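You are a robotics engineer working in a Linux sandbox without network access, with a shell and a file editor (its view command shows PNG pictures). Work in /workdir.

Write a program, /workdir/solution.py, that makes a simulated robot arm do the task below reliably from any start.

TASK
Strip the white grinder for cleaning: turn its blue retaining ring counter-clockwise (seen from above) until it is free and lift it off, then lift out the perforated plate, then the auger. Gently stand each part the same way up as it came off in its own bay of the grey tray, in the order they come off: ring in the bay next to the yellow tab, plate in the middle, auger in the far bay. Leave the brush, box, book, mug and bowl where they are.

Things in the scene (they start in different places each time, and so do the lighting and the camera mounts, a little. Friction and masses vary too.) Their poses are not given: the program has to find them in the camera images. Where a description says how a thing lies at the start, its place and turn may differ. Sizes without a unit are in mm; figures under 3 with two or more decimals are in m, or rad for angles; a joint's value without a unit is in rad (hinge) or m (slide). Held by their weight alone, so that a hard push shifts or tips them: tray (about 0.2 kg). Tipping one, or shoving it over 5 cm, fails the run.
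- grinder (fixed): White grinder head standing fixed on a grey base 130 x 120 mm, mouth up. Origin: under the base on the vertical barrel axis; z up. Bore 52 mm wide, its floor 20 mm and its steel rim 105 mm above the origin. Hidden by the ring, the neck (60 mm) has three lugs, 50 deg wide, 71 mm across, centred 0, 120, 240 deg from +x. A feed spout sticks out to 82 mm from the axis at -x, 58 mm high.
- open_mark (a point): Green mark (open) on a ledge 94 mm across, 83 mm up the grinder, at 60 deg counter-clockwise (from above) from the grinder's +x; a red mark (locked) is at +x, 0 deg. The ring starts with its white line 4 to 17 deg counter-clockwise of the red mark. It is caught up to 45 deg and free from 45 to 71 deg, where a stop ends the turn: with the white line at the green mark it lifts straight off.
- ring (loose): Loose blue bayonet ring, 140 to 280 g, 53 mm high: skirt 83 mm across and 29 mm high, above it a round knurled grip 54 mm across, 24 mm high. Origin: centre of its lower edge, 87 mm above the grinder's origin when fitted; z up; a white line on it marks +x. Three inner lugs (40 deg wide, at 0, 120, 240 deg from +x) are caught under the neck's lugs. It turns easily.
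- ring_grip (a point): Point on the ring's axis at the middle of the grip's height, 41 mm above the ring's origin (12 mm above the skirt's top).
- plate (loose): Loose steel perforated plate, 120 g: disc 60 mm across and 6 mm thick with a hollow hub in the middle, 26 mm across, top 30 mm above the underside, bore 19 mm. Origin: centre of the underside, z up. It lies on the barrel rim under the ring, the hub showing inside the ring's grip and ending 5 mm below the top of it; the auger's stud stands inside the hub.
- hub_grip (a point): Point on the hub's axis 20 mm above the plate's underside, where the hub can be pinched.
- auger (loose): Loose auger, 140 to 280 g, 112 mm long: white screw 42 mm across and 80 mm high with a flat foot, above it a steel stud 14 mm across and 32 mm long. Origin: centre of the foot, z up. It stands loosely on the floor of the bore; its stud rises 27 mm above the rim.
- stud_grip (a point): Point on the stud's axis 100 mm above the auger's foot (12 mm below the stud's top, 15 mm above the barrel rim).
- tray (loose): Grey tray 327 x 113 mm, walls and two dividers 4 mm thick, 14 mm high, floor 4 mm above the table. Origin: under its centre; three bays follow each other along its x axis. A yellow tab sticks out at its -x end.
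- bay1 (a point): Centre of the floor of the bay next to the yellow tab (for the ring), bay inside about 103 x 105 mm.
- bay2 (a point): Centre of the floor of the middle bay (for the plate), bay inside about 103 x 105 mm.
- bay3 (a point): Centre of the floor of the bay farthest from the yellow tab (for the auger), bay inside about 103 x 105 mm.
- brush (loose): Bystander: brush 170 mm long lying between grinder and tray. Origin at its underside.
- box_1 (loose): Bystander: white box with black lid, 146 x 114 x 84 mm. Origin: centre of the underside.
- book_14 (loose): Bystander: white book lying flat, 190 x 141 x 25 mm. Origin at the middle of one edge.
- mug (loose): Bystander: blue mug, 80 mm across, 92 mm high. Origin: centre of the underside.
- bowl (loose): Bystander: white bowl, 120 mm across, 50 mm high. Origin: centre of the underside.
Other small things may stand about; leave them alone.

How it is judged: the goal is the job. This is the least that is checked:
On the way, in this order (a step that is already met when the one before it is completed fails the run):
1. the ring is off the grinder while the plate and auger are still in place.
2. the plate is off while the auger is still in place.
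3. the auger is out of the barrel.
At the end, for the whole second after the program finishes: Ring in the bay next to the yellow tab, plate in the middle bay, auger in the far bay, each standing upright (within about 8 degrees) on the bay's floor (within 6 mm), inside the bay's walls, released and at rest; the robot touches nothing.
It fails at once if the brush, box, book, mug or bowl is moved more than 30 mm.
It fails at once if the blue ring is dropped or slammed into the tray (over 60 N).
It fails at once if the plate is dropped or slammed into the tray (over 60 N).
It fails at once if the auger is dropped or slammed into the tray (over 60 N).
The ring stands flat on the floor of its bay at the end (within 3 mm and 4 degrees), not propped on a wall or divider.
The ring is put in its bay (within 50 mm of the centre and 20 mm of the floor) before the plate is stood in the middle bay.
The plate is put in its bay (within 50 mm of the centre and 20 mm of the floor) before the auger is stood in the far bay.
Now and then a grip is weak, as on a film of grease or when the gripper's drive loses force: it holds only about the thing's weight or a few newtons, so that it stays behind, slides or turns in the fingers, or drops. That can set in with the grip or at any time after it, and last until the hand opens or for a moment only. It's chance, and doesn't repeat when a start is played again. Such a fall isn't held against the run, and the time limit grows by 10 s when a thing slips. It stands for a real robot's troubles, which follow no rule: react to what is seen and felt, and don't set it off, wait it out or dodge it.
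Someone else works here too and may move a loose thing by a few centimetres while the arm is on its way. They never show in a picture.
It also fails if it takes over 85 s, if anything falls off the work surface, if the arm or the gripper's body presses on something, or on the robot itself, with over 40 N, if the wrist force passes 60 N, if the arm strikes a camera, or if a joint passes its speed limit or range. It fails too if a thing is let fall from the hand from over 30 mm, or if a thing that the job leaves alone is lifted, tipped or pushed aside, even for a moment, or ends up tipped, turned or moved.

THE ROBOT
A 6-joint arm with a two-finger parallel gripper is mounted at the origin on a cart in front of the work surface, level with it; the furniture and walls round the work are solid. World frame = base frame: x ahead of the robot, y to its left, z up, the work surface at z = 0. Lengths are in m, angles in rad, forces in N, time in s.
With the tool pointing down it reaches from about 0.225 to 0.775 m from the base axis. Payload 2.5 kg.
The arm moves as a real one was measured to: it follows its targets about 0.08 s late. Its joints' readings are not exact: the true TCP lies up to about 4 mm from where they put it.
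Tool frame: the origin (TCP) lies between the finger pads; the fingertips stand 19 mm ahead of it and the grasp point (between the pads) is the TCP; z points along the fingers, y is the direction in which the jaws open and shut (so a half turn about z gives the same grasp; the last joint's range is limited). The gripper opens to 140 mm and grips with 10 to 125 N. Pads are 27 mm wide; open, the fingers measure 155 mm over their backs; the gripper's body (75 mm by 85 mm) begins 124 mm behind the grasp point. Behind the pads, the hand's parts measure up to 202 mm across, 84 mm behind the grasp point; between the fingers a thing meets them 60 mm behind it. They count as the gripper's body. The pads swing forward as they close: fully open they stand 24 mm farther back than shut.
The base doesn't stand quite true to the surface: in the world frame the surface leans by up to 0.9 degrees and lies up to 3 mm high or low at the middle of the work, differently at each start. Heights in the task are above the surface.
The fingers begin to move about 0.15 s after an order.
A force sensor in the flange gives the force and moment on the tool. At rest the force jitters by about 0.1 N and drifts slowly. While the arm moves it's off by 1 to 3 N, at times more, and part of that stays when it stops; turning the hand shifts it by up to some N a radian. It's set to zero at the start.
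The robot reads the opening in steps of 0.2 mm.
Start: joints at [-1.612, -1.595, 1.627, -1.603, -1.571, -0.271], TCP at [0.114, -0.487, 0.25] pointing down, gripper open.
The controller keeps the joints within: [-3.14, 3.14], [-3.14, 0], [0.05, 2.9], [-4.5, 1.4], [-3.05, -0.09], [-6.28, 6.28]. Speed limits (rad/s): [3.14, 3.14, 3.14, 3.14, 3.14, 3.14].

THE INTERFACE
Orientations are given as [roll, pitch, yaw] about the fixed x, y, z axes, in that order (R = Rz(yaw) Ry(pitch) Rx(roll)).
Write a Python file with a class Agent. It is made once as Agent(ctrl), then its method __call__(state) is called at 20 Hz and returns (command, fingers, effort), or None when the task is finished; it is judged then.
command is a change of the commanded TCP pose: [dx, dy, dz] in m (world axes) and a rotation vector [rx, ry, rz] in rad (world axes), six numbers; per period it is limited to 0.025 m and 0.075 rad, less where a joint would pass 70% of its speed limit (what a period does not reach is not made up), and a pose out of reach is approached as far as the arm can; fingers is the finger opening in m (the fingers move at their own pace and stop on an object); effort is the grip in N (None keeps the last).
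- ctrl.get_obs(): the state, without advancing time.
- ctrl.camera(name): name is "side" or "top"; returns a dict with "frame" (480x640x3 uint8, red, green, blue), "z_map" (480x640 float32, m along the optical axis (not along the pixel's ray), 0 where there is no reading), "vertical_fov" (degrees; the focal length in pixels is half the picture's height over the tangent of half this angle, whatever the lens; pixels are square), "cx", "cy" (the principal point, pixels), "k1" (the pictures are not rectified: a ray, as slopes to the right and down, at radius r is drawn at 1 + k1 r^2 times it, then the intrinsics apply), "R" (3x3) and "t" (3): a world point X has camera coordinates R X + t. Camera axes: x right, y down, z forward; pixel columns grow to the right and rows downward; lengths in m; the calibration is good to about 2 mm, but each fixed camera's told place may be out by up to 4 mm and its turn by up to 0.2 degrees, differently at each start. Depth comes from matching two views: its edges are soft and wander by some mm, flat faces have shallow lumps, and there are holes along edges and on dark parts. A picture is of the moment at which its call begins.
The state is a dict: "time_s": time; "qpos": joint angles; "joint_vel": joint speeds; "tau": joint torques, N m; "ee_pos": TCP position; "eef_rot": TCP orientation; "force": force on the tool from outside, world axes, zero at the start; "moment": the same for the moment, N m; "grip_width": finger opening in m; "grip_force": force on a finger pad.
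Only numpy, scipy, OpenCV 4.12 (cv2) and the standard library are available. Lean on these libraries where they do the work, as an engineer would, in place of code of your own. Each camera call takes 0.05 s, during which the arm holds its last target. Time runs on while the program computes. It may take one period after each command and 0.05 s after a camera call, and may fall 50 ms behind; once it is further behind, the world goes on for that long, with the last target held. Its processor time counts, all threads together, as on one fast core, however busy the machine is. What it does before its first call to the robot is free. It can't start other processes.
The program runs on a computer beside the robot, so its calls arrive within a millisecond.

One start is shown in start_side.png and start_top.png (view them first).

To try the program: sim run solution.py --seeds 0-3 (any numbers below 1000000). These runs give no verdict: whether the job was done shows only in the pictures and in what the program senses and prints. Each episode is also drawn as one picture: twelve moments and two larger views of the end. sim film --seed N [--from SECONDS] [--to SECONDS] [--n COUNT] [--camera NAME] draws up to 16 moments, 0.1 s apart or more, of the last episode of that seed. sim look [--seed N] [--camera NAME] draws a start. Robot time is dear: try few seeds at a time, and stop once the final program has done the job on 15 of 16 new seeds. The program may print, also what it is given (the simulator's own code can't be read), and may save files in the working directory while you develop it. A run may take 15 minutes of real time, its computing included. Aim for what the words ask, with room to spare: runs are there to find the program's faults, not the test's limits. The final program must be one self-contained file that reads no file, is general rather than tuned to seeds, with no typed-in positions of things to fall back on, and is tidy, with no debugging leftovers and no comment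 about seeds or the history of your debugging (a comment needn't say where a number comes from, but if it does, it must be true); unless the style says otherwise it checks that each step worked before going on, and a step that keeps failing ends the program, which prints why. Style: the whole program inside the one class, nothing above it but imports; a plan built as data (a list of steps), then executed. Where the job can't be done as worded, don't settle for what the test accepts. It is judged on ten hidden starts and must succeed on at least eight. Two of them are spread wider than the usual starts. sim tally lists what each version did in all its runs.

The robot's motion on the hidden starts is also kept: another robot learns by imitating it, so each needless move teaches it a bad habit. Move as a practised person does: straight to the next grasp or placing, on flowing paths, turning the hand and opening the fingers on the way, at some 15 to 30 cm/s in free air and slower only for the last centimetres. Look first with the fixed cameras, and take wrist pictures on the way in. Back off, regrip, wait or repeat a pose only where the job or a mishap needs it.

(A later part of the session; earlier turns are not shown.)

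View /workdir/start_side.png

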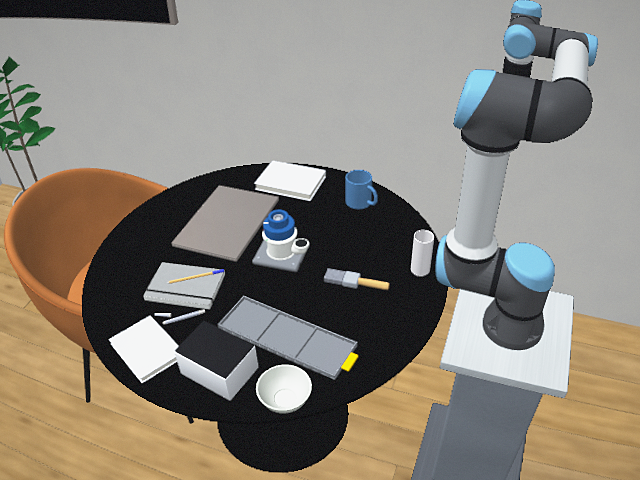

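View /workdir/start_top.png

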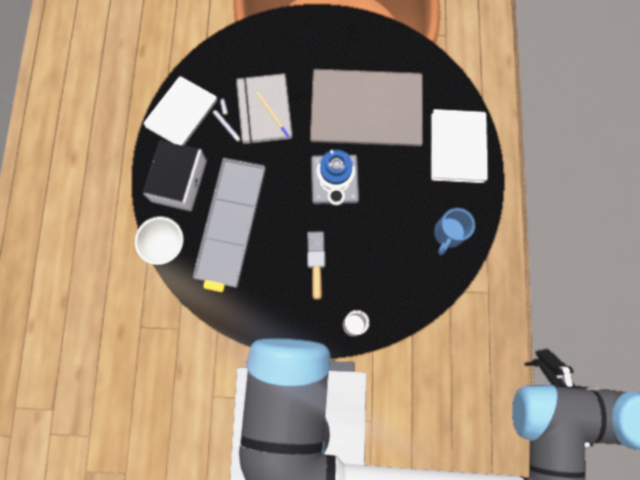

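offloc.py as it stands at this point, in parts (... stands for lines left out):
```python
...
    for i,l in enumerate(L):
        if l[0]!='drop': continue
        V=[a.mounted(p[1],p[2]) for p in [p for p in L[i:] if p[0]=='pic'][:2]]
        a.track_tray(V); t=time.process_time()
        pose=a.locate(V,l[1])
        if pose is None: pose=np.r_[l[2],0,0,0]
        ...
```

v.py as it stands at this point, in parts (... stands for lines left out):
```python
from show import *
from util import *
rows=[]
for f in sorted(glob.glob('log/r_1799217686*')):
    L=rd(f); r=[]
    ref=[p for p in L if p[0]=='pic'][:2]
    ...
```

```bash
cd /workdir; python3 - <<'E'
s=open('solution.py').read()
def rep(a,b):
    global s
    assert s.count(a)==1,(s.count(a),a)
    s=s.replace(a,b)
a=s.index('    def solid(self'); b=s.index('    def match(self')
s=s[:a]+'''    @staticmethod
    def cylinder(radius, *heights):
        angles = np.linspace(0, 2 * np.pi, 24, endpoint=False)
        return np.vstack([np.c_[radius * np.cos(angles), radius * np.sin(angles), np.full(24, z)] for z in heights])

    def solid(self, name):
        """The thing as convex pieces, each a set of corner points."""
        if name == "tray":
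            return [self.TRAY]
        body, handle = self.PARTS[name]["shape"]
        if name == "auger":     # blurred, the screw shows an edge between its core and its flights
            body = (0.7 * body[0], *body[1:])
        return [self.cylinder(*body), self.cylinder(*handle)]

    def outline(self, view, pieces, pose, hole=False):
        """Points on the silhouette of convex pieces, with their normals in the picture into the thing.

        With hole, the pieces are the two ends of a bore and the outline is of what is seen through it.
        """
        pixels = [self.project(view, self.placed(corners, pose)) for corners in pieces]
        orders = [cv2.convexHull(piece, returnPoints=False)[:, 0] for piece in pixels]
        outline = []
        for k, corners in enumerate(pieces):
            order = np.r_[orders[k], orders[k][0]]
            sides = np.diff(pixels[k][order], axis=0)
            lengths = np.linalg.norm(sides, axis=1)
            along = np.r_[0, np.cumsum(lengths)]
            at = np.arange(0.5, along[-1], max(2.0, along[-1] / 60))
            side = np.searchsorted(along, at) - 1
            points = np.column_stack([np.interp(at, along, column) for column in corners[order].T])
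            rows = np.c_[points, sides[side, ::-1] * ([1, -1] if hole else [-1, 1]) / lengths[side, None]]
            if len(pieces) == 2:
                other = pixels[1 - k][orders[1 - k]]
                rows = rows[[(cv2.pointPolygonTest(other, tuple(pixel), False) > 0) == hole
                             for pixel in self.project(view, self.placed(points, pose)).tolist()]]
            outline.append(rows)
        return np.vstack(outline)

'''+s[b:]
rep('''            return [self.outline(view, solid, pose) for view in views]
''','''            outlines = [self.outline(view, solid, pose) for view in views]
            if name == "ring" and 2 in free:    # its bore tells which way up it is
                bore = [self.cylinder(*end) for end in self.RING_BORE]
                outlines = [np.vstack([outline, self.outline(view, bore, pose, hole=True)])
                            for view, outline in zip(views, outlines)]
            return outlines
''')
rep('''            for view, field, (points, normals) in zip(views, fields, outlines):
''','''            for view, field, outline in zip(views, fields, outlines):
                points, normals = outline[:, :3], outline[:, 3:]
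''')
rep('''    FULL_TURN =''','''    RING_BORE = [(0.020, 0.025), (0.020, 0.053)]
    FULL_TURN =''')
open('solution.py','w').write(s)
E
python3 offloc2.py log/r_1799218564_1852.pkl log/r_1799218663_1876.pkl log/r_1799218872_1927.pkl log/r_1799218813_1899.pkl; sed -i 's/a.solid(l\[1\]),pose)\[0\]/a.solid(l[1]),pose)[:,:3]/; s/a.track_tray(V);/a.tray=l[4];/' offloc.py vloc.py; python3 offloc.py
```

```text
ring [ 0.381 -0.323  0.052 -2.072  0.485  0.121] [0.42, 0.45, 0.78]
  tilt 121.80749209151577
ring [ 0.379 -0.324  0.052 -2.074  0.468  0.151] [0.42, 0.45, 0.79]
  tilt 121.58829781703614
ring [ 0.411 -0.212  0.004 -0.001  0.002 -0.   ] [0.75, 0.48, 0.57]
  tilt 0.10797407038313356
ring [ 0.43   0.253  0.061  3.035 -0.    -0.073] [0.34, 0.72, 0.62]
  tilt 173.32821282634902
ring [ 4.300e-01  2.540e-01  6.100e-02  2.949e+00 -2.000e-03 -1.570e-01] [0.34, 0.72, 0.62]
  tilt 167.59729436860164
ring [ 4.420e-01  1.140e-01  6.200e-02  2.905e+00 -2.000e-03 -1.570e-01] [0.39, 0.75, 0.63]
  tilt 165.3096365176048
ring [ 4.160e-01  1.900e-01  6.200e-02 -3.044e+00  3.000e-03  3.020e-01] [0.42, 0.69, 0.55]
  tilt 167.71833013616532
ring [ 0.491 -0.055  0.054 -3.116  0.     0.007] [0.56, 0.69, 0.61]
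  tilt 178.52433302216764
ring [ 0.466  0.199  0.05   1.88  -0.972  0.174] [0.51, 0.49, 0.8]
  tilt 121.005288320136
ring [ 4.240e-01  1.090e-01  6.000e-02 -3.126e+00 -1.000e-03 -8.300e-02] [0.42, 0.72, 0.6]
  tilt 176.86947790913476
ring [ 0.362  0.111  0.069 -3.132 -0.    -0.156] [0.5, 0.77, 0.65]
  tilt 174.28957973733634
ring [0.624 0.071 0.055 2.051 0.585 0.061] [0.39, 0.31, 0.39]
ring [ 0.608  0.051  0.087 -0.006 -0.009  0.   ] [0.7, 0.38, 0.48]
  tilt 0.5917730291659566
ring [ 0.449 -0.165  0.002  0.013  0.005 -0.   ] [0.78, 0.51, 0.56]
   tilt 1.0 low 0.0014 4.776346846
plate [ 0.52  -0.277  0.01   0.065  0.031  0.   ] [0.64, 0.51]
   tilt 4.0 low 0.0074 0.6449783189999998
auger [ 0.544 -0.124  0.025  1.501 -0.464 -0.06 ] [0.45, 0.69]
   tilt 90.0 low 0.0103 4.169628542999999
ring [ 0.417 -0.231  0.065  2.965 -0.    -0.011] [0.43, 0.76, 0.65]
   tilt 170.0 low 0.0079 4.943829817999999
plate [ 0.478 -0.076  0.001  0.    -0.    -0.   ] [0.68, 0.49]
   tilt 0.0 low 0.0009 0.5710312099999992
auger [ 0.645 -0.041  0.021 -0.026 -1.572 -0.026] [0.45, 0.48]
auger [ 0.426  0.045  0.088  0.02  -0.053 -0.   ] [0.42, 0.32]
   tilt 0.0 low 0.151 4.785316171000002
ring [ 0.451  0.186  0.06  -3.101  0.    -0.024] [0.42, 0.76, 0.67]
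   tilt 178.0 low 0.0054 4.982751070999999
plate [ 0.516  0.031  0.001  0.02  -0.01   0.   ] [0.78, 0.4]
   tilt 1.0 low 0.0002 0.5890969740000003
auger [ 0.64   0.113  0.066 -1.749  1.095 -0.077] [0.48, 0.69]
   tilt 118.0 low 0.0069 4.223425255999999
ring [ 0.431  0.224  0.004  0.    -0.001 -0.   ] [0.7, 0.47, 0.55]
   tilt 0.0 low 0.0037 5.045148792999999
plate [ 0.532  0.104  0.     0.    -0.002  0.   ] [0.89, 0.47]
   tilt 0.0 low 0.0001 0.5814314829999958
auger [ 0.596  0.056  0.025  0.133 -1.566  0.133] [0.48, 0.67]
   tilt 90.0 low 0.0102 4.197337392000001
```

```bash
cd /workdir; echo '{"ring":[0.015,0.025]}' > drop.json
sim run drop.py --seeds 31 | grep -v ' tray \['
echo '{"ring":[0.70,0.72]}' > drop.json
sim run drop.py --seeds 13 | grep -v ' tray \['; python3 vloc.py $(ls -t log/r_* | head -2)
```

View /workdir/a.png

```text
seed 31: ran (46.42 s, 3.17 s of it while the program computed)
  peaks (forces smoothed over 0.04 s; joint_speed as a share of its limit): {'wrist_N': 29.99, 'joint_speed': 0.46}
  printed:
    log/r_1799219209_2086.pkl
    DROP ring 0.02 5.3583
    5.8 s, carry ring: it fell from the fingers
    ring [ 4.910e-01 -5.500e-02  5.300e-02 -3.137e+00 -0.000e+00  2.000e-03] [0.56, 0.69, 0.6]
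    17.0 s, release ring: it is only half way over
    ring [0.419 0.117 0.053 2.087 0.118 0.208] [0.54, 0.47, 0.77]
    25.5 s, carry ring: the grip is too weak to lift it
    seen ring [-1.91088867e-03  3.28771961e-03  1.73472348e-18] 0.7427725791931152
seed 31 drawn, picture: /workdir/pics/film_28_31.png
1 run
seed 13: ran (48.19 s, 3.04 s of it while the program computed)
  peaks (forces smoothed over 0.04 s; joint_speed as a share of its limit): {'wrist_N': 21.73, 'joint_speed': 0.55}; upsets: ['tray was moved 32 mm at 5.9 s']
  printed:
    log/r_1799219276_2111.pkl
    DROP ring 0.71 6.1583
    6.6 s, carry ring: it fell from the fingers
    ring [ 4.330e-01  2.510e-01  6.100e-02  3.027e+00  2.000e-03 -6.100e-02] [0.34, 0.7, 0.62]
    19.0 s, release ring: it is only half way over
    ring [ 0.442  0.124  0.054 -1.862 -0.999 -0.117] [0.34, 0.36, 0.77]
    seen ring [-3.82995605e-04  2.22375488e-03 -1.73472348e-18] 0.7292670011520386
seed 13 drawn, picture: /workdir/pics/film_29_13.png
1 run
```

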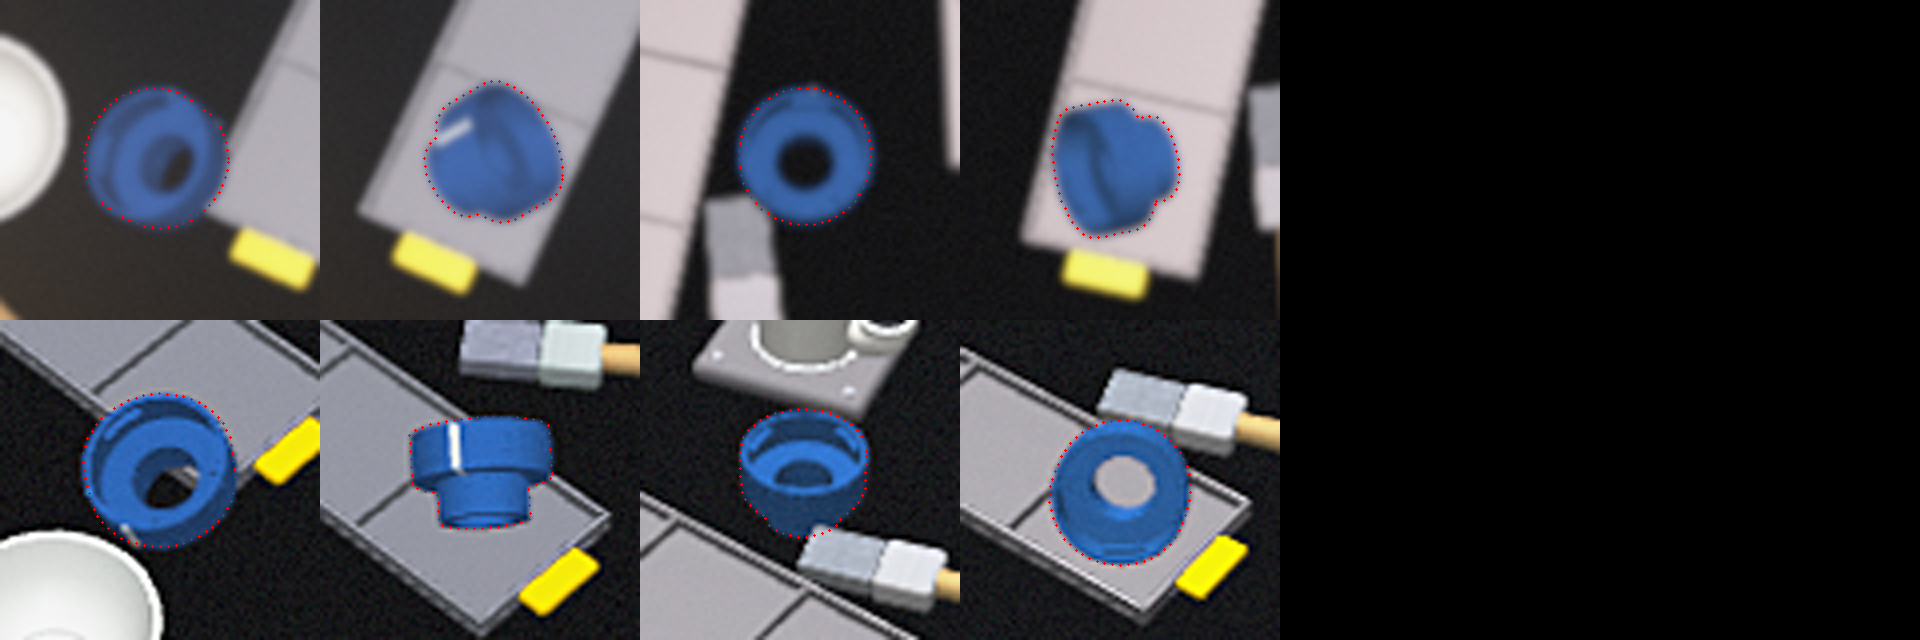

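```bash
cd /workdir; python3 - <<'E'
s=open('solution.py').read()
head='''import cv2
import numpy as np
from scipy.optimize import minimize
from scipy.spatial.transform import Rotation


class Agent:
    """Strips the grinder and stands its ring, plate and auger in the tray.

    The plan is a list of (step, part). A step yields one command a period and raises
    Mishap when its check fails; the steps of a remedy are then spliced into the plan.
    All geometry is in the table frame: the world frame levelled to the work surface.
    The pose of a thing is its origin followed by a rotation vector.
    """

    class Mishap(Exception):
        """A step did not work. remedy replaces the part's remaining steps; None repeats the step."""

        def __init__(self, why, remedy=None):
            super().__init__(why)
            self.remedy = remedy

    # shape: body and handle as cylinders (radius, from, to); pinch: TCP above the origin;
    # seat: height when fitted; clear: height it must be lifted over; bay: place along the tray.
    PARTS = {
        "ring": dict(shape=[(0.0415, 0.0, 0.029), (0.027, 0.029, 0.053)],
                     pinch=0.052, seat=0.087, clear=0.135, bay=-1),
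        "plate": dict(shape=[(0.030, 0.0, 0.006), (0.013, 0.006, 0.030)],
                      pinch=0.031, seat=0.105, clear=0.132, bay=0),
        "auger": dict(shape=[(0.021, 0.0, 0.080), (0.007, 0.080, 0.112)],
                      pinch=0.110, seat=0.020, clear=0.105, bay=1),
    }
    RING_BORE = [(0.020, 0.025), (0.020, 0.053)]                    # its ends as (radius, height)
    FULL_TURN = np.radians(71)                                      # from locked to the stop
    LYING = {"ring": np.radians(121), "auger": np.radians(90)}      # tilt at rest on its side
    STANDING, INVERTED = np.radians([40, 148])                      # tilts that bound lying
    TRAY = np.array([[x, y, z] for x in (-0.1635, 0.1635) for y in (-0.0565, 0.0565) for z in (0.0, 0.014)])
    BAY_PITCH, BAY_HALF, BAY_FLOOR, TAB_OFFSET = 0.1077, 0.0515, 0.004, 0.175

    UP = np.array([0.0, 0.0, 1.0])
    FINGERTIP, PAD_HALF, WRIST = 0.019, 0.0135, 0.34                # ahead of, beside and behind the TCP
    PERIOD, SPEED, ACCEL, SPIN = 0.05, 0.28, 0.8, 1.0
    LIGHT_GRIP, FIRM_GRIP, TIGHT_GRIP = 10.0, 28.0, 60.0
    TRIES = 5

    FETCH = ["reach", "grip", "unlock", "carry", "set_down", "release"]
    REGRIP = ["let_go"] + FETCH[1:]
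    RETURN = ["let_go"] + FETCH
    SEARCH = ["stand_aside", "find"] + FETCH
    RECOVER = ["let_go"] + SEARCH

    def __init__(self, ctrl):
        self.ctrl = ctrl
        self.plan = ([("survey", "scene")]
                     + [(step, name) for name in self.PARTS for step in self.FETCH
                        if step != "unlock" or name == "ring"]
                     + [("withdraw", "auger"), ("inspect", "auger")])
        self.origin, self.level = np.zeros(3), Rotation.identity()  # the table frame in the world
        self.mounts = {}                    # camera poses in the table frame
        self.poses = {}                     # where each part last rested
        self.fallen, self.tried = set(), set()
        self.locked = True
        self.jaw_lines = []                 # (jaw direction, TCP) while the ring turns
        self.fingers, self.effort = 0.14, self.LIGHT_GRIP
        self.speed = 0.0
        self.rise_to = None                 # the hand must go straight up to this height first
        self.program = self.execute()

    def __call__(self, state):
        self.state = state
        return next(self.program, None)

    def execute(self):
        failures = []
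        while self.plan:
            step, name = self.plan.pop(0)
            try:
                yield from getattr(self, step)(name) or ()
            except self.Mishap as mishap:
                print(f"{self.state['time_s']:.1f} s, {step} {name}: {mishap}")
                failures.append((step, name))
                if failures.count((step, name)) >= self.TRIES:
                    print(f"Giving up: {step} {name} failed {self.TRIES} times, last because {mishap}.")
                    return
                if mishap.remedy is None:
                    self.plan.insert(0, (step, name))
                else:
                    self.replan(name, mishap.remedy)
        print("The ring, the plate and the auger stand in their bays.")

    def replan(self, name, steps):
        """Replaces what is left of fetching this part."""
        self.plan = ([(step, name) for step in steps]
                     + [(step, part) for step, part in self.plan if part != name or step not in self.RECOVER])

    # --------------------------------------------------------------- the steps

    def survey(self, _):
        """Levels the frame to the table and finds the grinder and the tray."""
        raw = {cam: self.ctrl.camera(cam) for cam in ("top", "side")}
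        planes = {cam: self.table_plane(view) for cam, view in raw.items()}
        # The table's stated height is surer than a camera's measure of it.
        height = np.clip(0.15 * (planes["top"][1][2] + planes["side"][1][2]), -0.003, 0.003)
        for cam, (level, centre) in planes.items():
            origin = np.r_[centre[:2], height] - level.apply(centre * [1, 1, 0])
            self.mounts[cam] = (raw[cam]["R"] @ level.as_matrix(), raw[cam]["R"] @ origin + raw[cam]["t"])
            if cam == "top":
                self.level, self.origin = level, origin
        top, side = self.first_views = [self.mounted(cam, view) for cam, view in raw.items()]

        points, colour = self.cloud(top)
        red, green, blue = colour.T
        ring = self.densest(points[(blue - red > 45) & (abs(points[:, 2] - 0.128) < 0.022)], "ring")
        tab = self.densest(points[(np.minimum(red, green) - blue > 70) & (green > 0.9 * red)
                                  & (abs(points[:, 2]) < 0.03)], "yellow tab")
        rings = [np.r_[ring[:2], self.PARTS["ring"]["seat"], 0, 0, 0]]
        trays = [np.r_[tab[:2] + self.TAB_OFFSET * np.array([np.cos(yaw), np.sin(yaw)]), 0, 0, 0, yaw]
                 for yaw in np.radians(np.arange(-180, 180, 3))]
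        seen = []
        for name, guesses, span, free in (("ring", rings, 0.02, (0, 1)), ("tray", trays, 0.005, (0, 1, 5))):
            above, fit = self.match([top], name, guesses, span, free)
            if fit < 0.4:
                raise self.Mishap(f"the {name} cannot be made out")
            aslant, fit = self.match([side], name, [above], 0.02, free)
            if fit < 0.4:
                aslant = above
            # The side camera is weak along its line of sight, which is roughly y.
            seen.append((above + (aslant - above) * [0.5, 0.25, 0, 0, 0, 0], above, aslant))
        self.axis, self.tray = seen[0][0][:2], seen[1][0]
        for cam, tray in zip(raw, seen[1][1:]):     # make both cameras agree on the tray
            R, t = self.mounts[cam]
            self.mounts[cam] = (R, t + R @ (tray - self.tray)[:3])
        self.poses = {name: self.seat(name) for name in self.PARTS}
        sight = self.axis - side["eye"][:2]
        self.side_on = np.arctan2(sight[1], sight[0])   # hand yaw at which no finger hides the part
        self.goal, self.aim = self.tcp(), self.attitude()

    def reach(self, name):
        """Brings the open fingers down round the part."""
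        again = name in self.tried
        self.tried.add(name)
        if name in self.fallen:
            self.grasp = min(self.grasps(name), key=lambda way: self.awkwardness(way["goal"], way["aim"], way["opening"]))
            entry = max(self.top_of(name), self.headroom(self.grasp["goal"])) + self.FINGERTIP + 0.020
        else:
            width = 2 * self.PARTS[name]["shape"][1][0]
            aim = self.downward(self.side_on - 0.75 * self.FULL_TURN) if self.locked else self.upright(0.5)
            self.grasp = dict(goal=self.seat(name)[:3] + self.PARTS[name]["pinch"] * self.UP, aim=aim,
                              width=width, opening=width + (0.034 if self.locked else 0.026))
            entry = self.top_of(name) + self.FINGERTIP + 0.010
        goal, aim, opening = (self.grasp[key] for key in ("goal", "aim", "opening"))

        if again and np.linalg.norm((goal - self.goal)[:2]) < 0.008 and (aim * self.aim.inv()).magnitude() < 0.6:
            path, share = self.line(goal)
        else:
            path, share = self.arc(goal, entry)
        limit = self.creeping(path) if again else np.maximum(4.0 * np.linalg.norm(path - goal, axis=1), 0.04)
        rest = self.state["force"][2]
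        for command in self.follow(path, share, aim, limit):
            yield command
            if self.rise_to is None or self.goal[2] >= self.rise_to:
                self.fingers, self.rise_to = opening, None
            if self.state["force"][2] - rest > 8 and np.linalg.norm((self.goal - goal)[:2]) < 0.01:
                self.speed = 0.0
                yield self.command(self.tcp() + 0.003 * self.UP)
                if self.goal[2] - goal[2] > 0.012:
                    raise self.Mishap("the fingers landed on something", self.SEARCH)
                break

    def grip(self, name):
        """Closes lightly, gives way until the part is centred, then holds firmly."""
        self.fingers, self.effort = 0.0, self.LIGHT_GRIP
        yield self.command(self.goal)
        if self.state["grip_width"] > self.grasp["width"] + 0.024:      # the fingers' delay leaves time to look
            self.track_tray(["top", "side"])
        yield self.command(self.goal)
        self.zero, self.weak = self.state, False
        firm = self.FIRM_GRIP if self.tilt(self.poses[name]) < self.STANDING else self.TIGHT_GRIP
        for _ in range(40):
            push, gap = self.push(), self.state["grip_width"] - self.grasp["width"]
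            if self.empty():
                raise self.Mishap("the fingers closed on nothing", self.RECOVER)
            if gap < 0.004 and self.state["grip_force"] > 0 and abs(push[1]) < 5:
                if self.effort == firm:
                    self.note_hold(name)
                    return
                self.effort = firm
            step = self.give_way(push)
            if abs(push[1]) > 6:    # one finger is there first, and the hand is off by half the gap
                step += self.aim.apply([0, np.sign(push[1]) * np.clip(0.12 * gap, 0, 0.001), 0])
            yield self.command(self.goal + step)
        raise self.Mishap("the fingers did not settle on it", self.RECOVER)

    def unlock(self, name):
        """Turns the ring until its stop is felt, following its axis by feel."""
        if not self.locked:
            return
        start, turned, rate, radius = self.aim, 0.0, 0.0, 0.0
        while self.wrench()[1][2] < 0.2 + 0.015 * np.linalg.norm(self.push()[:2]):
            self.check_held(name)
            if self.weak or turned > self.FULL_TURN + 0.15:
                raise self.Mishap("the grip is too weak to turn it to the stop", self.REGRIP)
            self.jaw_lines.append((self.attitude().apply([0, 1, 0])[:2], self.tcp()[:2]))
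            rate = min(rate + 3.0 * self.PERIOD, 0.8)
            turned += rate * self.PERIOD
            # A hand that is off the axis has to circle it; the side push tells the radius.
            push = self.push()
            radius = np.clip(radius + 0.002 * push[1] * rate * self.PERIOD, -0.012, 0.012)
            step = self.give_way(push) + self.aim.apply([0, radius * rate * self.PERIOD, 0])
            yield self.command(self.goal + step, Rotation.from_rotvec(turned * self.UP) * start)
        self.locked = False
        eased = self.downward(self.attitude().as_euler("xyz")[2] - 0.06)    # so as not to scrape the stop
        yield self.command(self.goal, Rotation.concatenate([self.aim, eased]).mean())
        yield self.command(self.goal, eased)

        # The axis lay midway between the pads throughout, which corrects the cameras.
        jaws, places = np.reshape(self.jaw_lines, (-1, 2, 2)).transpose(1, 0, 2)
        misses = (jaws * (places - self.axis)).sum(1)
        error = np.r_[np.linalg.solve(jaws.T @ jaws + 0.05 * np.eye(2), jaws.T @ misses), 0]
        self.origin, self.goal = self.origin + self.level.apply(error), self.goal - error
        self.jaw_lines = [(jaw, place - error[:2]) for jaw, place in self.jaw_lines]
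        self.note_hold(name)

    def carry(self, name):
        """Lifts the part clear and brings it, turned as it is to rest, to just above its bay."""
        start, pose = self.goal, self.poses[name]
        if name in self.fallen:
            _, aim, self.posture = min(self.placings(name), key=lambda placing: placing[0])
        else:
            aim, self.posture = self.upright(0.5), np.zeros(3)
        goal = self.place(name, aim, self.posture) + 0.040 * self.UP
        entry = goal[2] + 0.005
        if name in self.fallen:
            swing = self.PARTS[name]["shape"][0][0] * (self.tilt(pose) > self.STANDING)
            entry = max(entry, self.headroom(goal) + np.linalg.norm(self.offset) + swing + 0.015)
            self.rise_to = max(entry, start[2] + 0.03)
        else:
            self.rise_to = start[2] + self.PARTS[name]["clear"] - pose[2] + 0.008
        path, share = self.arc(goal, entry)
        for command in self.follow(path, share, aim, 0.06 + 3.0 * np.linalg.norm(path - start, axis=1), 0.10):
            yield command
            self.check_held(name)
            if np.linalg.norm((self.goal - start)[:2]) < 0.001 and self.goal[2] < self.rise_to:
                if self.weak:
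                    raise self.Mishap("the grip is too weak to lift it", ["put_back"] + self.RETURN)
                if self.zero["force"][2] - self.state["force"][2] > 18:
                    self.locked = name == "ring" and name not in self.fallen
                    raise self.Mishap("it is caught", ["put_back"] + self.REGRIP)
            elif self.weak:
                self.effort = self.TIGHT_GRIP

    def set_down(self, name):
        """Lowers the part until the floor of its bay is felt."""
        self.track_tray(["side"])
        goal = self.place(name, self.aim, self.posture)
        rest, sideways = self.state["force"][2], np.zeros(2)
        while self.state["force"][2] - rest < 5:
            miss, height = (goal - self.goal)[:2], self.goal[2] - goal[2]
            if self.empty() or height < -0.025:
                raise self.Mishap("it was lost over its bay", ["let_go", "withdraw", "confirm"])
            sideways += np.clip(np.clip(5.0 * miss, -0.1, 0.1) - sideways, -0.04, 0.04)
            sink = np.interp(height, [0.003, 0.008, 0.020, 0.040], [0.015, 0.028, 0.032, 0.10])
            if np.linalg.norm(miss) > 0.004:    # stay above the walls until over the bay
                sink = np.clip(5.0 * (height - 0.025), 0.0, sink)
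            yield self.command(self.goal + self.PERIOD * np.r_[sideways, -sink])
        self.speed, self.shortfall = 0.0, self.tcp()[2] - goal[2]
        if name in self.fallen:     # it sits a little askew; held lightly, it pivots onto the floor
            self.effort = self.LIGHT_GRIP
            for tick in range(12):
                yield self.command(self.goal - 0.0005 * self.UP * (tick > 1))
                if tick > 1 and self.state["force"][2] - rest > 12:
                    break
        yield self.command(np.r_[self.goal[:2], self.tcp()[2]])
        self.track_tray(["side"])
        if np.linalg.norm((self.place(name, self.aim, self.posture) - self.tcp())[:2]) > self.room(name) - 0.003:
            raise self.Mishap("the tray has moved from under it", ["lift_again", "set_down", "release"])

    def release(self, name):
        """Lets the part go; one that did not touch down as expected is then looked at."""
        self.poses[name] = self.resting(name, self.posture, self.bay(name))
        yield from self.let_go(name)
        if self.tilt(self.poses[name]) > self.STANDING:
            raise self.Mishap("it is only half way over", self.SEARCH)
        if name in self.fallen or abs(self.shortfall) > 0.004:
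            self.replan(name, ["withdraw", "confirm"])

    def withdraw(self, _):
        """Raises the fingers clear of what they have let go."""
        if self.rise_to is not None and self.rise_to > self.goal[2]:
            yield from self.follow(*self.line(np.r_[self.goal[:2], self.rise_to]), self.aim, self.SPEED)

    def inspect(self, name):
        """Makes sure that the tall, tippy auger has stayed up."""
        yield self.command(self.goal)
        points = self.cloud(self.look("side"))[0] - self.bay(name)
        if np.sum((np.linalg.norm(points[:, :2], axis=1) < 0.055) & (abs(points[:, 2] - 0.075) < 0.02)) < 5:
            raise self.Mishap("it has not stayed up", self.SEARCH + ["withdraw", "inspect"])

    # ------------------------------------------------------------ the remedies

    def let_go(self, name):
        """Comes to rest and opens the fingers."""
        self.fingers = self.grasp["opening"]
        yield from self.halt()
        for _ in range(20):
            yield self.command(self.goal)
            if self.state["grip_width"] > self.grasp["width"] + 0.006:
                self.rise_to = self.top_of(name) + self.FINGERTIP + 0.012
                return
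        raise self.Mishap("the fingers did not open")

    def put_back(self, name):
        """Lowers the part to where it was gripped."""
        yield from self.halt()
        path, share = self.line(self.grasp["goal"])
        for command in self.follow(path, share, self.aim, self.creeping(path)):
            yield command
            self.check_held(name)
            if self.state["force"][2] - self.zero["force"][2] > 8:
                self.speed = 0.0
                yield self.command(self.tcp())
                return

    def lift_again(self, _):
        self.effort = self.TIGHT_GRIP
        yield from self.follow(*self.line(self.goal + 0.035 * self.UP), self.aim, self.SPEED)

    def confirm(self, name):
        """Looks from the side whether the part stands well inside its bay."""
        pose, fit = self.match([self.look("side")], name, [np.r_[self.bay(name), 0, 0, 0]], 0.03, (0, 1))
        if fit < 0.45 or not self.in_bay(name, pose, 0.006):
            raise self.Mishap("it is not seen standing in its bay", self.SEARCH)
        self.poses[name] = pose

    def stand_aside(self, _):
        """Swings the arm to the right of the work, out of both cameras' way."""
        spots = np.array([self.axis, self.bay("ring")[:2], self.goal[:2]])
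        bearing = max(np.arctan2(spots[:, 1], spots[:, 0]).min() - 0.55, -1.3)
        lookout = np.array([0.42 * np.cos(bearing), 0.42 * np.sin(bearing), 0.25])
        self.rise_to = max(self.goal[2], 0.17)
        yield from self.follow(*self.arc(lookout, lookout[2]), self.upright(np.pi), self.SPEED)
        yield self.command(self.goal)
        self.rise_to = None

    def find(self, name):
        """Looks for the part and for what lies round it."""
        views = self.track_tray(["top", "side"])
        pose = self.locate(views, name)
        if pose is None or np.linalg.norm((pose - self.seat(name))[:3]) < 0.006:
            self.poses[name] = self.seat(name)      # the one place where it does not show
            self.fallen.discard(name)
            return
        if name == "plate" and self.tilt(pose) > self.STANDING:
            raise self.Mishap("it lies upside down, where the fingers cannot turn it over")
        self.poses[name] = pose
        self.fallen.add(name)
        if self.in_bay(name, pose, 0.002):
            self.replan(name, [])
        else:
            self.obstacles = self.clutter(views[0], name)

    # ----------------------------------------------------- grasps and placings

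    def seat(self, name):
        return np.r_[self.axis, self.PARTS[name]["seat"], 0, 0, 0]

    def top_of(self, name):
        return self.placed(np.vstack(self.solid(name)), self.poses[name])[:, 2].max()

    def bay(self, name):
        return self.placed(np.array([self.PARTS[name]["bay"] * self.BAY_PITCH, 0, self.BAY_FLOOR]), self.tray)

    def room(self, name):
        return self.BAY_HALF - self.PARTS[name]["shape"][0][0]

    def in_bay(self, name, pose, margin):
        miss = Rotation.from_rotvec(self.tray[3:]).inv().apply(pose[:3] - self.bay(name))
        return abs(miss[:2]).max() < self.room(name) - margin and miss[2] < 0.012 and self.tilt(pose) < 0.3

    def resting(self, name, posture, spot):
        """The pose of the part, turned by the rotation vector posture, at rest on spot."""
        shape, axis = self.PARTS[name]["shape"], Rotation.from_rotvec(posture).apply(self.UP)
        lowest = min(end * axis[2] - radius * np.linalg.norm(axis[:2]) for radius, *ends in shape for end in ends)
        return np.r_[spot - np.r_[axis[:2] * shape[1][2] / 2, lowest], posture]

    def note_hold(self, name):
        """Notes where the part's origin is in the tool frame."""
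        self.grasp["goal"] = self.goal
        self.offset = self.aim.inv().apply(self.poses[name][:3] - self.goal) * [1, 0, 1]

    def place(self, name, aim, posture):
        """Where the TCP is when the held part rests in its bay."""
        return self.resting(name, posture, self.bay(name))[:3] - aim.apply(self.offset)

    def downward(self, yaw, lean=(0, 0, 0)):
        """The tool pointing down at this yaw and then leant, or the half turn from it that is nearer."""
        options = [Rotation.from_rotvec(lean) * Rotation.from_euler("xyz", [np.pi, 0, yaw + half])
                   for half in (0, np.pi)]
        return min(options, key=lambda option: (option * self.aim.inv()).magnitude())

    def upright(self, leeway):
        """The tool pointing down at its present yaw, unless that is over leeway from side-on."""
        yaw = self.aim.as_euler("xyz")[2]
        askew = (self.side_on - yaw + np.pi / 2) % np.pi - np.pi / 2
        return self.downward(self.side_on if abs(askew) > leeway else yaw)

    def grasps(self, name):
        """Ways to take hold of a fallen part."""
        part, pose = self.PARTS[name], self.poses[name]
        axis, tilt = Rotation.from_rotvec(pose[3:]).apply(self.UP), self.tilt(pose)
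        heading = np.arctan2(axis[1], axis[0])
        body, handle = (2 * radius for radius, _, _ in part["shape"])
        compass = np.radians(np.arange(0, 360, 15))
        # Each way: distance up the part's axis, width there, the hand's yaw, its lean and where to.
        if tilt < self.STANDING:
            ways = [(part["pinch"], handle, yaw, tilt, heading) for yaw in compass[:12]]
        elif tilt < self.INVERTED:
            holds = [(0.032, body)] if name == "ring" else [(0.062, body), (0.045, body), (0.106, handle)]
            ways = [(along, width, heading, np.clip(tilt - slant, 0, 1.05), heading)
                    for along, width in holds for slant in (0.9, 1.06)]
        else:
            ways = [(0.010, body, yaw, (np.pi - self.LYING[name]) / 2, yaw) for yaw in compass]
        floor = max(self.placed(np.vstack(self.solid(name)), pose)[:, 2].min() - 0.006, 0)
        for along, width, yaw, lean, towards in ways:
            goal = pose[:3] + along * axis
            goal[2] = max(goal[2], floor + 0.005 + self.FINGERTIP * np.cos(lean) + self.PAD_HALF * np.sin(lean))
            aim = self.downward(yaw, lean * np.array([-np.sin(towards), np.cos(towards), 0]))
            yield dict(goal=goal, aim=aim, width=width, opening=width + 0.022)

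    def placings(self, name):
        """Ways to put a fallen part in its bay, as (cost, aim, posture).

        An inverted part goes only as far as onto its side, to be taken again from there.
        """
        pose, opening = self.poses[name], self.grasp["opening"]
        axis, inverted = Rotation.from_rotvec(pose[3:]).apply(self.UP), self.tilt(pose) > self.INVERTED
        wanted = self.UP
        if inverted:
            back = -self.aim.apply(self.UP) * [1, 1, 0]
            wanted = np.sin(self.LYING[name]) * back / np.linalg.norm(back) + np.cos(self.LYING[name]) * self.UP
        righting = Rotation.align_vectors([wanted], [axis])[0]
        for yaw in np.radians(np.arange(-180, 180, 15)):
            turn = Rotation.from_rotvec(yaw * self.UP) * righting
            aim, posture = turn * self.aim, Rotation.align_vectors([turn.apply(axis)], [self.UP])[0].as_rotvec()
            goal = self.place(name, aim, posture)
            cost = self.awkwardness(goal, aim, opening)
            if inverted:    # the next grasp leans in from the other side
                over = Rotation.from_rotvec(np.pi / 2 * aim.apply([0, 1, 0]))
                next_aim = min(over * aim, over.inv() * aim, key=lambda option: option.apply(self.UP)[2])
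                cost += self.awkwardness(goal, next_aim, opening)
            yield cost, aim, posture

    def awkwardness(self, goal, aim, opening):
        """A cost for the hand at this pose: what it would brush, how far it stretches and turns."""
        points = aim.inv().apply(self.obstacles - goal)
        cost = (aim * self.aim.inv()).magnitude()
        fingers = (self.PAD_HALF, opening / 2 + 0.014, -0.060, self.FINGERTIP)
        knuckles = (0.022, 0.065 + opening / 4, -0.124, -0.050)
        body = (0.045, 0.045, -self.WRIST, -0.124)
        for half_x, half_y, back, front in (fingers, knuckles, body):
            outside = (abs(points - [0, 0, (back + front) / 2]) - [half_x, half_y, (front - back) / 2]).max(1)
            cost += np.clip(1 - outside / 0.005, 0, 3).sum()
        pointing = aim.apply(self.UP)
        wrist = goal - self.WRIST * pointing
        stretch = np.linalg.norm(wrist[:2])
        # As the tool points outwards, the joint before the wrist swings down below it.
        low_joint = wrist[2] - 0.1 * np.sin(np.arctan2(pointing[:2] @ wrist[:2] / stretch, -pointing[2]))
        return cost + 1000 * max(0.33 - stretch, stretch - 0.76, 0) + 300 * max(0.19 - low_joint, 0)

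    def headroom(self, goal):
        """Height of the tallest thing near the way from the hand to goal."""
        way = np.linspace(self.goal[:2], goal[:2], 30)
        points = np.vstack([self.obstacles, np.r_[self.axis, self.PARTS["ring"]["clear"]]])
        return points[np.linalg.norm(points[:, None, :2] - way, axis=2).min(1) < 0.08, 2].max(initial=0.014)

    # ------------------------------------------------------------------ moving

    def command(self, goal, aim=None):
        """Moves the commanded pose (self.goal, self.aim) on by one period."""
        aim = self.aim if aim is None else aim
        self.stride = goal - self.goal
        change = self.level.apply([self.stride, (aim * self.aim.inv()).as_rotvec()])
        self.goal, self.aim = np.array(goal), aim
        return change.ravel(), self.fingers, self.effort

    def halt(self):
        """Brakes along the present heading."""
        braking = 3 * self.ACCEL * self.PERIOD
        while self.speed > braking:
            yield self.command(self.goal + self.stride * (1 - braking / self.speed))
            self.speed -= braking
        self.speed = 0.0

    def line(self, goal):
        """A straight path, and for each point the share of the hand's turn that is done."""
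        return np.linspace(self.goal, goal, 30), np.linspace(0, 1, 30)

    def arc(self, goal, entry):
        """Like line, but straight up to self.rise_to, over in a curve and straight down from height entry."""
        start, last = self.goal, np.r_[goal[:2], entry]
        if self.rise_to is None:
            first, second, third = start, start + (last - start) * [0.4, 0.4, 0], last + 0.08 * self.UP
        else:
            bend = np.clip(0.3 * np.linalg.norm((goal - start)[:2]), 0.015, 0.04)
            first = np.r_[start[:2], max(self.rise_to, start[2])]
            second = np.r_[start[:2], max(first[2] + bend, entry)]
            third = np.r_[goal[:2], max(entry + bend, first[2])]
        u = np.linspace(0, 1, 200)[:, None]
        curve = (1 - u) ** 3 * first + 3 * u * (1 - u) * ((1 - u) * second + u * third) + u ** 3 * last
        path = np.vstack([start, curve, goal])
        along = np.r_[0, np.cumsum(np.linalg.norm(np.diff(path, axis=0), axis=1))]
        even = np.linspace(0, along[-1], int(along[-1] / 0.002) + 3)
        share = np.interp(even, along[[1, -2]], [0, 1])
        return np.column_stack([np.interp(even, along, column) for column in path.T]), share ** 2 * (3 - 2 * share)

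    @staticmethod
    def creeping(path):
        """Speed limits for a path whose last 2 cm may end in a touch."""
        return np.maximum(4.0 * (np.linalg.norm(path - path[-1], axis=1) - 0.015), 0.027)

    def follow(self, path, share, aim, limit, end_speed=0.0):
        """Runs along an evenly spaced path as fast as limit and the bends allow, turning the hand to aim."""
        spacing = max(np.linalg.norm(np.diff(path, axis=0), axis=1).max(), 1e-6)
        start, turn = self.aim, (aim * self.aim.inv()).as_rotvec()
        bend = np.linalg.norm(np.gradient(np.gradient(path, axis=0), axis=0), axis=1) / spacing ** 2
        twist = np.linalg.norm(turn) * np.gradient(share) / spacing
        limit = np.minimum(np.minimum(limit, self.SPEED), self.SPIN / (twist + 1e-9))
        square = np.minimum(limit ** 2, 1.5 * self.ACCEL / (bend + 1e-9))
        square[[0, -1]] = self.speed ** 2, end_speed ** 2
        gain = 2 * self.ACCEL * spacing * np.arange(len(path))
        square = np.minimum(np.minimum.accumulate(square - gain) + gain,
                            np.minimum.accumulate((square + gain)[::-1])[::-1] - gain)
        speed = np.sqrt(np.maximum(square, 0))
        times = np.r_[0, np.cumsum(2 * spacing / (speed[1:] + speed[:-1]))]
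        for time in np.linspace(0, times[-1], int(np.ceil(times[-1] / self.PERIOD)) + 1)[1:]:
            *goal, done, self.speed = (np.interp(time, times, column) for column in (*path.T, share, speed))
            yield self.command(goal, Rotation.from_rotvec(done * turn) * start)

    # ----------------------------------------------------------------- feeling

    def tcp(self):
        return self.level.inv().apply(self.state["ee_pos"] - self.origin)

    def attitude(self):
        return self.level.inv() * Rotation.from_euler("xyz", self.state["eef_rot"])

    def wrench(self):
        """Force and moment on the tool since the grip began, in tool axes."""
        to_tool = Rotation.from_euler("xyz", self.state["eef_rot"]).inv()
        return to_tool.apply([self.state[key] - self.zero[key] for key in ("force", "moment")])

    def push(self):
        """Force on the fingers; its sideways part is taken from the moment, which drifts less."""
        force, moment = self.wrench()
        return np.array([moment[1] / self.WRIST, -moment[0] / self.WRIST, force[2]])

    def give_way(self, push):
        return self.aim.apply(np.clip(push * [3e-5, 3e-5, 1.2e-5], -0.0006, 0.0006))

    def empty(self):
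        """Whether the fingers are further shut than squeezing the part explains."""
        return self.state["grip_width"] < self.grasp["width"] - max(0.008, 0.2 * self.grasp["width"])

    def check_held(self, name):
        """Notes a grip that feels weak, and raises Mishap if the part is out of the fingers."""
        self.weak = self.weak or self.state["grip_force"] < 0.78 * self.effort
        if not self.empty():
            return
        if name not in self.fallen and np.linalg.norm((self.tcp() - self.grasp["goal"])[:2]) < 0.004:
            raise self.Mishap("it stayed behind", self.RETURN)
        raise self.Mishap("it fell from the fingers", self.RECOVER)

    # ------------------------------------------------------------------ seeing

    def track_tray(self, cameras):
        """Finds the tray again, with both cameras if one is unsure; returns the views."""
        views = [self.look(cam) for cam in cameras]
        turns = [self.tray + [0, 0, 0, 0, 0, yaw] for yaw in np.radians(np.arange(-15, 16, 3))]
        tray, fit = self.match(views, "tray", turns, 0.06, (0, 1, 5))
        shift = np.linalg.norm(self.placed(self.TRAY, tray) - self.placed(self.TRAY, self.tray), axis=1).mean()
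        if shift > 0.003 and fit < 0.5 and len(views) == 1:
            return self.track_tray(["top", "side"])
        if shift > 0.003 and fit > 0.25:
            self.tray = tray
        return views

'''
tail=s[s.index('    def locate(self'):]
tail=tail.replace('''            results = [self.match(views, name, kind, span, (0, 1, 2, 3, 4), 2) for kind in guesses]
            pose, fit = max(results, key=lambda result: result[1])
            print(name, pose.round(3), [round(float(r[1]), 2) for r in results])
''','''            pose, fit = max((self.match(views, name, kind, span, (0, 1, 2, 3, 4), 2) for kind in guesses),
                            key=lambda result: result[1])
''')
open('solution.py','w').write(head+tail)
print(tail)
E
cat > off.py <<'E'
from util import *
from show import rd,glob
import solution,time
class C:
    def __init__(s,d): s.d=d
    def camera(s,n): return s.d[n]
class A(solution.Agent):
    def match(s,*a):
        r=super().match(*a); s.f.append(round(float(r[1]),2)); return r
    def densest(s,p,w):
        r=super().densest(p,w); s.f.append((len(p),int((np.linalg.norm(p-r,axis=1)<.05).sum()))); return r
S=[({n:d[n][0] for n in('top','side')}) for d in map(load,range(8))]
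for f in sorted(glob.glob('log/r_1799218393*')+glob.glob('log/r_1799217686*')+['log/r_1799218813_1899.pkl','log/r_1799218872_1927.pkl']):
    S.append({p[1]:p[2] for p in [l for l in rd(f) if l[0]=='pic'][:2]})
for d in S:
    a=A(C(d)); a.f=[]; a.state=load(0)['st']; a.survey(None); print(a.axis.round(4),a.tray[[0,1,5]].round(3),a.f)
E
OMP_NUM_THREADS=1 python3 off.py
```

```text
    def locate(self, views, name):
        """The pose of a fallen part, sought on the table and then on the grinder; None if unseen."""
        views = [dict(view, changed=self.changed(view, first)) for view, first in zip(views, self.first_views)]
        kinds = [[np.zeros(3)]]
        if name != "auger":
            kinds.append([np.array([np.pi, 0, 0])])
        if name in self.LYING:
            kinds.append([self.LYING[name] * np.array([np.cos(yaw), np.sin(yaw), 0])
                          for yaw in np.radians(np.arange(0, 360, 15))])
        for centre, span, floors in (((self.axis + self.bay(name)[:2]) / 2, 0.32, [self.BAY_FLOOR]),
                                     (self.axis, 0.05, [0.087, 0.10, 0.115])):
            guesses = [[self.resting(name, posture, np.r_[centre, floor]) for posture in kind for floor in floors]
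                       for kind in kinds]
            pose, fit = max((self.match(views, name, kind, span, (0, 1, 2, 3, 4), 2) for kind in guesses),
                            key=lambda result: result[1])
            if fit > 0.52:
                return pose
        return None

    def clutter(self, view, name):
        """Points that fill everything on the table but this part."""
        points, colour = self.cloud(view)
        over_tray = (abs(Rotation.from_rotvec(self.tray[3:]).inv().apply(points - self.tray[:3]))[:, :2]
                     < self.TRAY[:, :2].max(0) + 0.005).all(1)
        # Depth misses low things, but anything bright on the dark table stands on it.
        bright = (colour.max(1) > 100) & ~over_tray & (points[:, 2] > -0.02)
        points[bright, 2] = np.maximum(points[bright, 2], 0.018)
        keep = (bright | (points[:, 2] > 0.03)) & (points[:, 2] < 0.16)
        for radius, *ends in self.PARTS[name]["shape"]:
            spine = self.placed(np.linspace(*ends, 12)[:, None] * self.UP, self.poses[name])
            keep &= np.linalg.norm(points[:, None, :2] - spine[:, :2], axis=2).min(1) > radius + 0.007
        half_x, half_y, height = self.TRAY.max(0) - [0.002, 0.002, 0]
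        walls = ([[x, y, height] for x in np.linspace(-half_x, half_x, 66) for y in (-half_y, half_y)]
                 + [[x, y, height] for x in np.linspace(-half_x, half_x, 4) for y in np.linspace(-half_y, half_y, 22)])
        tops = np.vstack([points[keep], self.placed(np.array(walls), self.tray)]
                         + [self.placed(np.vstack(self.solid(other)), self.poses[other])
                            for other in self.PARTS if other != name])
        columns = np.vstack([tops - depth * self.UP for depth in np.arange(0, 0.15, 0.012)])
        return columns[columns[:, 2] > 0.002]

    @staticmethod
    def changed(view, first):
        """1 near pixels that differ from the first view, exposure aside, and 0 elsewhere."""
        now, then = (cv2.GaussianBlur(np.float32(v["frame"]), (0, 0), 1.0) for v in (view, first))
        gain = np.median(now[::8, ::8] / (then[::8, ::8] + 1e-3))
        return cv2.dilate(np.float32(abs(now - gain * then).max(2) > 14), np.ones((9, 9)))

    def look(self, cam):
        return self.mounted(cam, self.ctrl.camera(cam))

    def mounted(self, cam, view):
        R, t = self.mounts[cam]
        return dict(view, R=R, t=t, eye=-R.T @ t)

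    @staticmethod
    def focal(view):
        return view["frame"].shape[0] / 2 / np.tan(np.radians(view["vertical_fov"]) / 2)

    @staticmethod
    def placed(points, pose):
        return Rotation.from_rotvec(pose[3:]).apply(points) + pose[:3]

    @staticmethod
    def tilt(pose):
        return np.arccos(np.clip(Rotation.from_rotvec(pose[3:]).as_matrix()[2, 2], -1, 1))

    def project(self, view, points):
        local = np.float32(points) @ np.float32(view["R"].T) + np.float32(view["t"])
        x, y = local[..., 0] / local[..., 2], local[..., 1] / local[..., 2]
        scale = float(self.focal(view)) * (1 + float(view["k1"]) * (x * x + y * y))
        return np.stack([x * scale + float(view["cx"]), y * scale + float(view["cy"])], -1)

    def cloud(self, view):
        """Points and colours of every other pixel that has a depth and lies ahead of the cart."""
        rows, columns = 2 * np.array(np.nonzero(view["z_map"][::2, ::2]))
        focal = self.focal(view)
        lens = np.array([[focal, 0, view["cx"]], [0, focal, view["cy"]], [0, 0, 1]])
        rays = cv2.undistortPoints(np.float32(np.c_[columns, rows])[:, None], lens,
                                   np.array([view["k1"], 0, 0, 0]))[:, 0]
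        local = np.c_[rays, np.ones(len(rays))] * view["z_map"][rows, columns, None]
        points = (local - view["t"]) @ view["R"]
        ahead = (points[:, 0] > 0.2) & (np.linalg.norm(points[:, :2], axis=1) < 1.0)
        return points[ahead], np.float32(view["frame"][rows, columns][ahead])

    def table_plane(self, view):
        """The lean of the bare, dark table as this camera sees it, and a point on it."""
        points, colour = self.cloud(dict(view, frame=cv2.dilate(view["frame"], np.ones((7, 7)))))
        low, shade = abs(points[:, 2]) < 0.02, colour.mean(1)
        if low.sum() < 500:
            raise self.Mishap("the table is not in view")
        points = near = points[low & (shade < np.median(shade[low]) + 15)]
        for _ in range(3):
            centre = near.mean(0)
            slope = np.linalg.lstsq((near - centre)[:, :2], (near - centre)[:, 2], rcond=None)[0]
            near = points[abs((points - centre) @ np.r_[slope, -1]) < 0.008]
        return Rotation.from_rotvec([slope[1], -slope[0], 0]), centre

    def densest(self, points, what):
        """The middle of the thickest cluster among the points."""
        if len(points) < 6:
            raise self.Mishap(f"the {what} is not in view")
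        close = np.linalg.norm(points[:, None] - points, axis=2) < 0.05
        return points[close[close.sum(1).argmax()]].mean(0)

    def edges(self, view, name):
        """Gradient of what sets the thing off from its background, about 1 long on a clear edge."""
        red, green, blue = cv2.split(np.float32(view["frame"]))
        grey = np.minimum(np.minimum(red, green), blue)
        if name == "ring":
            image = np.maximum(blue - red, 0) / 12
        elif name == "tray":
            image = cv2.log(grey + 25) / 0.12
        elif name == "plate":
            image = grey / 4
        else:
            image = (grey / 255) ** 3 / 0.03
        image = cv2.GaussianBlur(image, (0, 0), 2.0 if name == "auger" else 1.0)
        dx, dy = (cv2.Sobel(image, -1, *order, scale=1 / 8) for order in ((1, 0), (0, 1)))
        size = cv2.sqrt(cv2.dilate(dx * dx + dy * dy, np.ones((3, 3))) + 1)
        scale = view.get("changed", 1) / size
        return cv2.merge([dx * scale, dy * scale])

    @staticmethod
    def cylinder(radius, *heights):
        angles = np.linspace(0, 2 * np.pi, 24, endpoint=False)
        return np.vstack([np.c_[radius * np.cos(angles), radius * np.sin(angles), np.full(24, z)] for z in heights])

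    def solid(self, name):
        """The thing as convex pieces, each a set of corner points."""
        if name == "tray":
            return [self.TRAY]
        body, handle = self.PARTS[name]["shape"]
        if name == "auger":     # blurred, the screw shows an edge between its core and its flights
            body = (0.7 * body[0], *body[1:])
        return [self.cylinder(*body), self.cylinder(*handle)]

    def outline(self, view, pieces, pose, hole=False):
        """Points on the silhouette of convex pieces, with their normals in the picture into the thing.

        With hole, the pieces are the two ends of a bore and the outline is of what is seen through it.
        """
        pixels = [self.project(view, self.placed(corners, pose)) for corners in pieces]
        orders = [cv2.convexHull(piece, returnPoints=False)[:, 0] for piece in pixels]
        outline = []
        for k, corners in enumerate(pieces):
            order = np.r_[orders[k], orders[k][0]]
            sides = np.diff(pixels[k][order], axis=0)
            lengths = np.linalg.norm(sides, axis=1)
            along = np.r_[0, np.cumsum(lengths)]
            at = np.arange(0.5, along[-1], max(2.0, along[-1] / 60))
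            side = np.searchsorted(along, at) - 1
            points = np.column_stack([np.interp(at, along, column) for column in corners[order].T])
            rows = np.c_[points, sides[side, ::-1] * ([1, -1] if hole else [-1, 1]) / lengths[side, None]]
            if len(pieces) == 2:
                other = pixels[1 - k][orders[1 - k]]
                rows = rows[[(cv2.pointPolygonTest(other, tuple(pixel), False) > 0) == hole
                             for pixel in self.project(view, self.placed(points, pose)).tolist()]]
            outline.append(rows)
        return np.vstack(outline)

    def match(self, views, name, guesses, span, free, shortlist=1):
        """Fits the thing's silhouette to the views; returns its pose and the fit (1 at best).

        Each guess is tried on a grid of places within span. The best are refined in the free
        ones of x, y, z and the turns about the thing's own axes, keeping near the guessed
        tilt and resting height.
        """
        solid, fields = self.solid(name), [self.edges(view, name) for view in views]
        corners = np.vstack(solid)
        middle = corners.mean(0)
        units = np.diag([0.002, 0.002, 0.002, 0.08, 0.08, 0.015])[list(free)]
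        simplex = np.vstack([np.zeros(len(free)), np.eye(len(free))])
        steps = np.arange(-span, span + 1e-6, 0.005)
        grid = np.float32(np.stack(np.meshgrid(steps, steps, 0), -1).reshape(-1, 3))

        def outlines_at(pose):
            outlines = [self.outline(view, solid, pose) for view in views]
            if name == "ring" and 2 in free:    # its bore tells which way up it is
                bore = [self.cylinder(*end) for end in self.RING_BORE]
                outlines = [np.vstack([outline, self.outline(view, bore, pose, hole=True)])
                            for view, outline in zip(views, outlines)]
            return outlines

        def fit(outlines, pose, shifts):
            total = 0
            for view, field, outline in zip(views, fields, outlines):
                points, normals = outline[:, :3], outline[:, 3:]
                pixels = self.project(view, np.float32(self.placed(points, pose)) + shifts[:, None])
                found = cv2.remap(field, pixels, None, cv2.INTER_LINEAR)
                total = total + found.reshape(len(shifts), -1) @ np.float32(normals.ravel()) / len(points)
            return total / len(views)

        def nudged(pose, x):
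            change = x @ units
            turn = Rotation.from_rotvec(pose[3:]) * Rotation.from_rotvec(change[3:])
            return np.r_[self.placed(middle, pose) + change[:3] - turn.apply(middle), turn.as_rotvec()]

        def misfit(x, pose, outlines, guess):
            trial = nudged(pose, x)
            cost = -fit(outlines, trial, np.zeros((1, 3)))[0]
            if 2 in free:
                gap = self.placed(corners, trial)[:, 2].min() - self.placed(corners, guess)[:, 2].min()
                cost += 0.15 * abs(self.tilt(trial) - self.tilt(guess)) + 2 * abs(gap) + 20 * max(-gap - 0.004, 0)
            return cost

        fits = np.array([fit(outlines_at(guess), guess, grid) for guess in guesses])
        results = []
        for k in np.argsort(-fits.max(1))[:shortlist]:
            pose = guesses[k] + np.r_[grid[fits[k].argmax()], 0, 0, 0]
            for _ in range(3 if 2 in free else 1):
                best = minimize(misfit, simplex[0], (pose, outlines_at(pose), guesses[k]), "Nelder-Mead",
                                options=dict(initial_simplex=simplex, xatol=0.1, fatol=0.002))
                pose = nudged(pose, best.x)
            results.append((pose, -best.fun))
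        return max(results, key=lambda result: result[1])

[0.5122 0.1739] [ 0.521 -0.242  0.18 ] [(123, 123), (37, 37), 0.79, 0.87, 0.8, 0.87]
[ 0.4437 -0.1874] [ 0.506  0.137 -0.272] [(150, 150), (34, 34), 0.74, 0.82, 0.8, 0.83]
[0.5666 0.1769] [ 0.544 -0.08  -0.356] [(146, 142), (35, 35), 0.74, 0.84, 0.75, 0.84]
[ 0.5537 -0.1096] [ 0.487  0.224 -0.074] [(146, 146), (37, 37), 0.74, 0.84, 0.8, 0.72]
[ 0.6191 -0.0754] [ 0.563  0.105 -0.369] [(148, 148), (40, 40), 0.74, 0.82, 0.8, 0.82]
[0.6222 0.0672] [ 0.537 -0.105 -0.261] [(142, 142), (45, 45), 0.77, 0.82, 0.76, 0.71]
[0.6366 0.1252] [ 0.561 -0.192 -0.133] [(129, 127), (41, 41), 0.73, 0.83, 0.8, 0.83]
[ 0.5419 -0.1057] [0.556 0.084 0.263] [(123, 123), (43, 43), 0.76, 0.81, 0.75, 0.87]
[0.4864 0.1623] [ 0.515 -0.289  0.27 ] [(140, 139), (38, 38), 0.77, 0.8, 0.83, 0.72]
[0.4321 0.0478] [ 0.51  -0.228 -0.296] [(129, 129), (40, 40), 0.75, 0.84, 0.79, 0.77]
[ 0.4301 -0.1765] [ 0.546  0.134 -0.398] [(155, 153), (39, 39), 0.77, 0.82, 0.81, 0.83]
[ 0.5653 -0.2092] [ 0.529  0.204 -0.311] [(144, 143), (42, 42), 0.71, 0.78, 0.8, 0.73]
[ 0.5991 -0.2799] [0.51  0.179 0.387] [(149, 148), (35, 35), 0.75, 0.81, 0.74, 0.73]
[0.5913 0.122 ] [ 0.523 -0.087 -0.309] [(163, 156), (36, 36), 0.76, 0.84, 0.78, 0.82]
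[0.5378 0.2154] [ 0.53  -0.046 -0.227] [(132, 130), (31, 31), 0.75, 0.87, 0.74, 0.86]
[ 0.4274 -0.0652] [0.492 0.188 0.269] [(146, 146), (42, 42), 0.75, 0.77, 0.77, 0.72]
[0.6111 0.0503] [ 0.558 -0.115 -0.309] [(99, 99), (34, 34), 0.75, 0.83, 0.78, 0.72]
[ 0.5455 -0.2118] [ 0.527  0.048 -0.259] [(127, 127), (41, 41), 0.73, 0.8, 0.77, 0.83]
```

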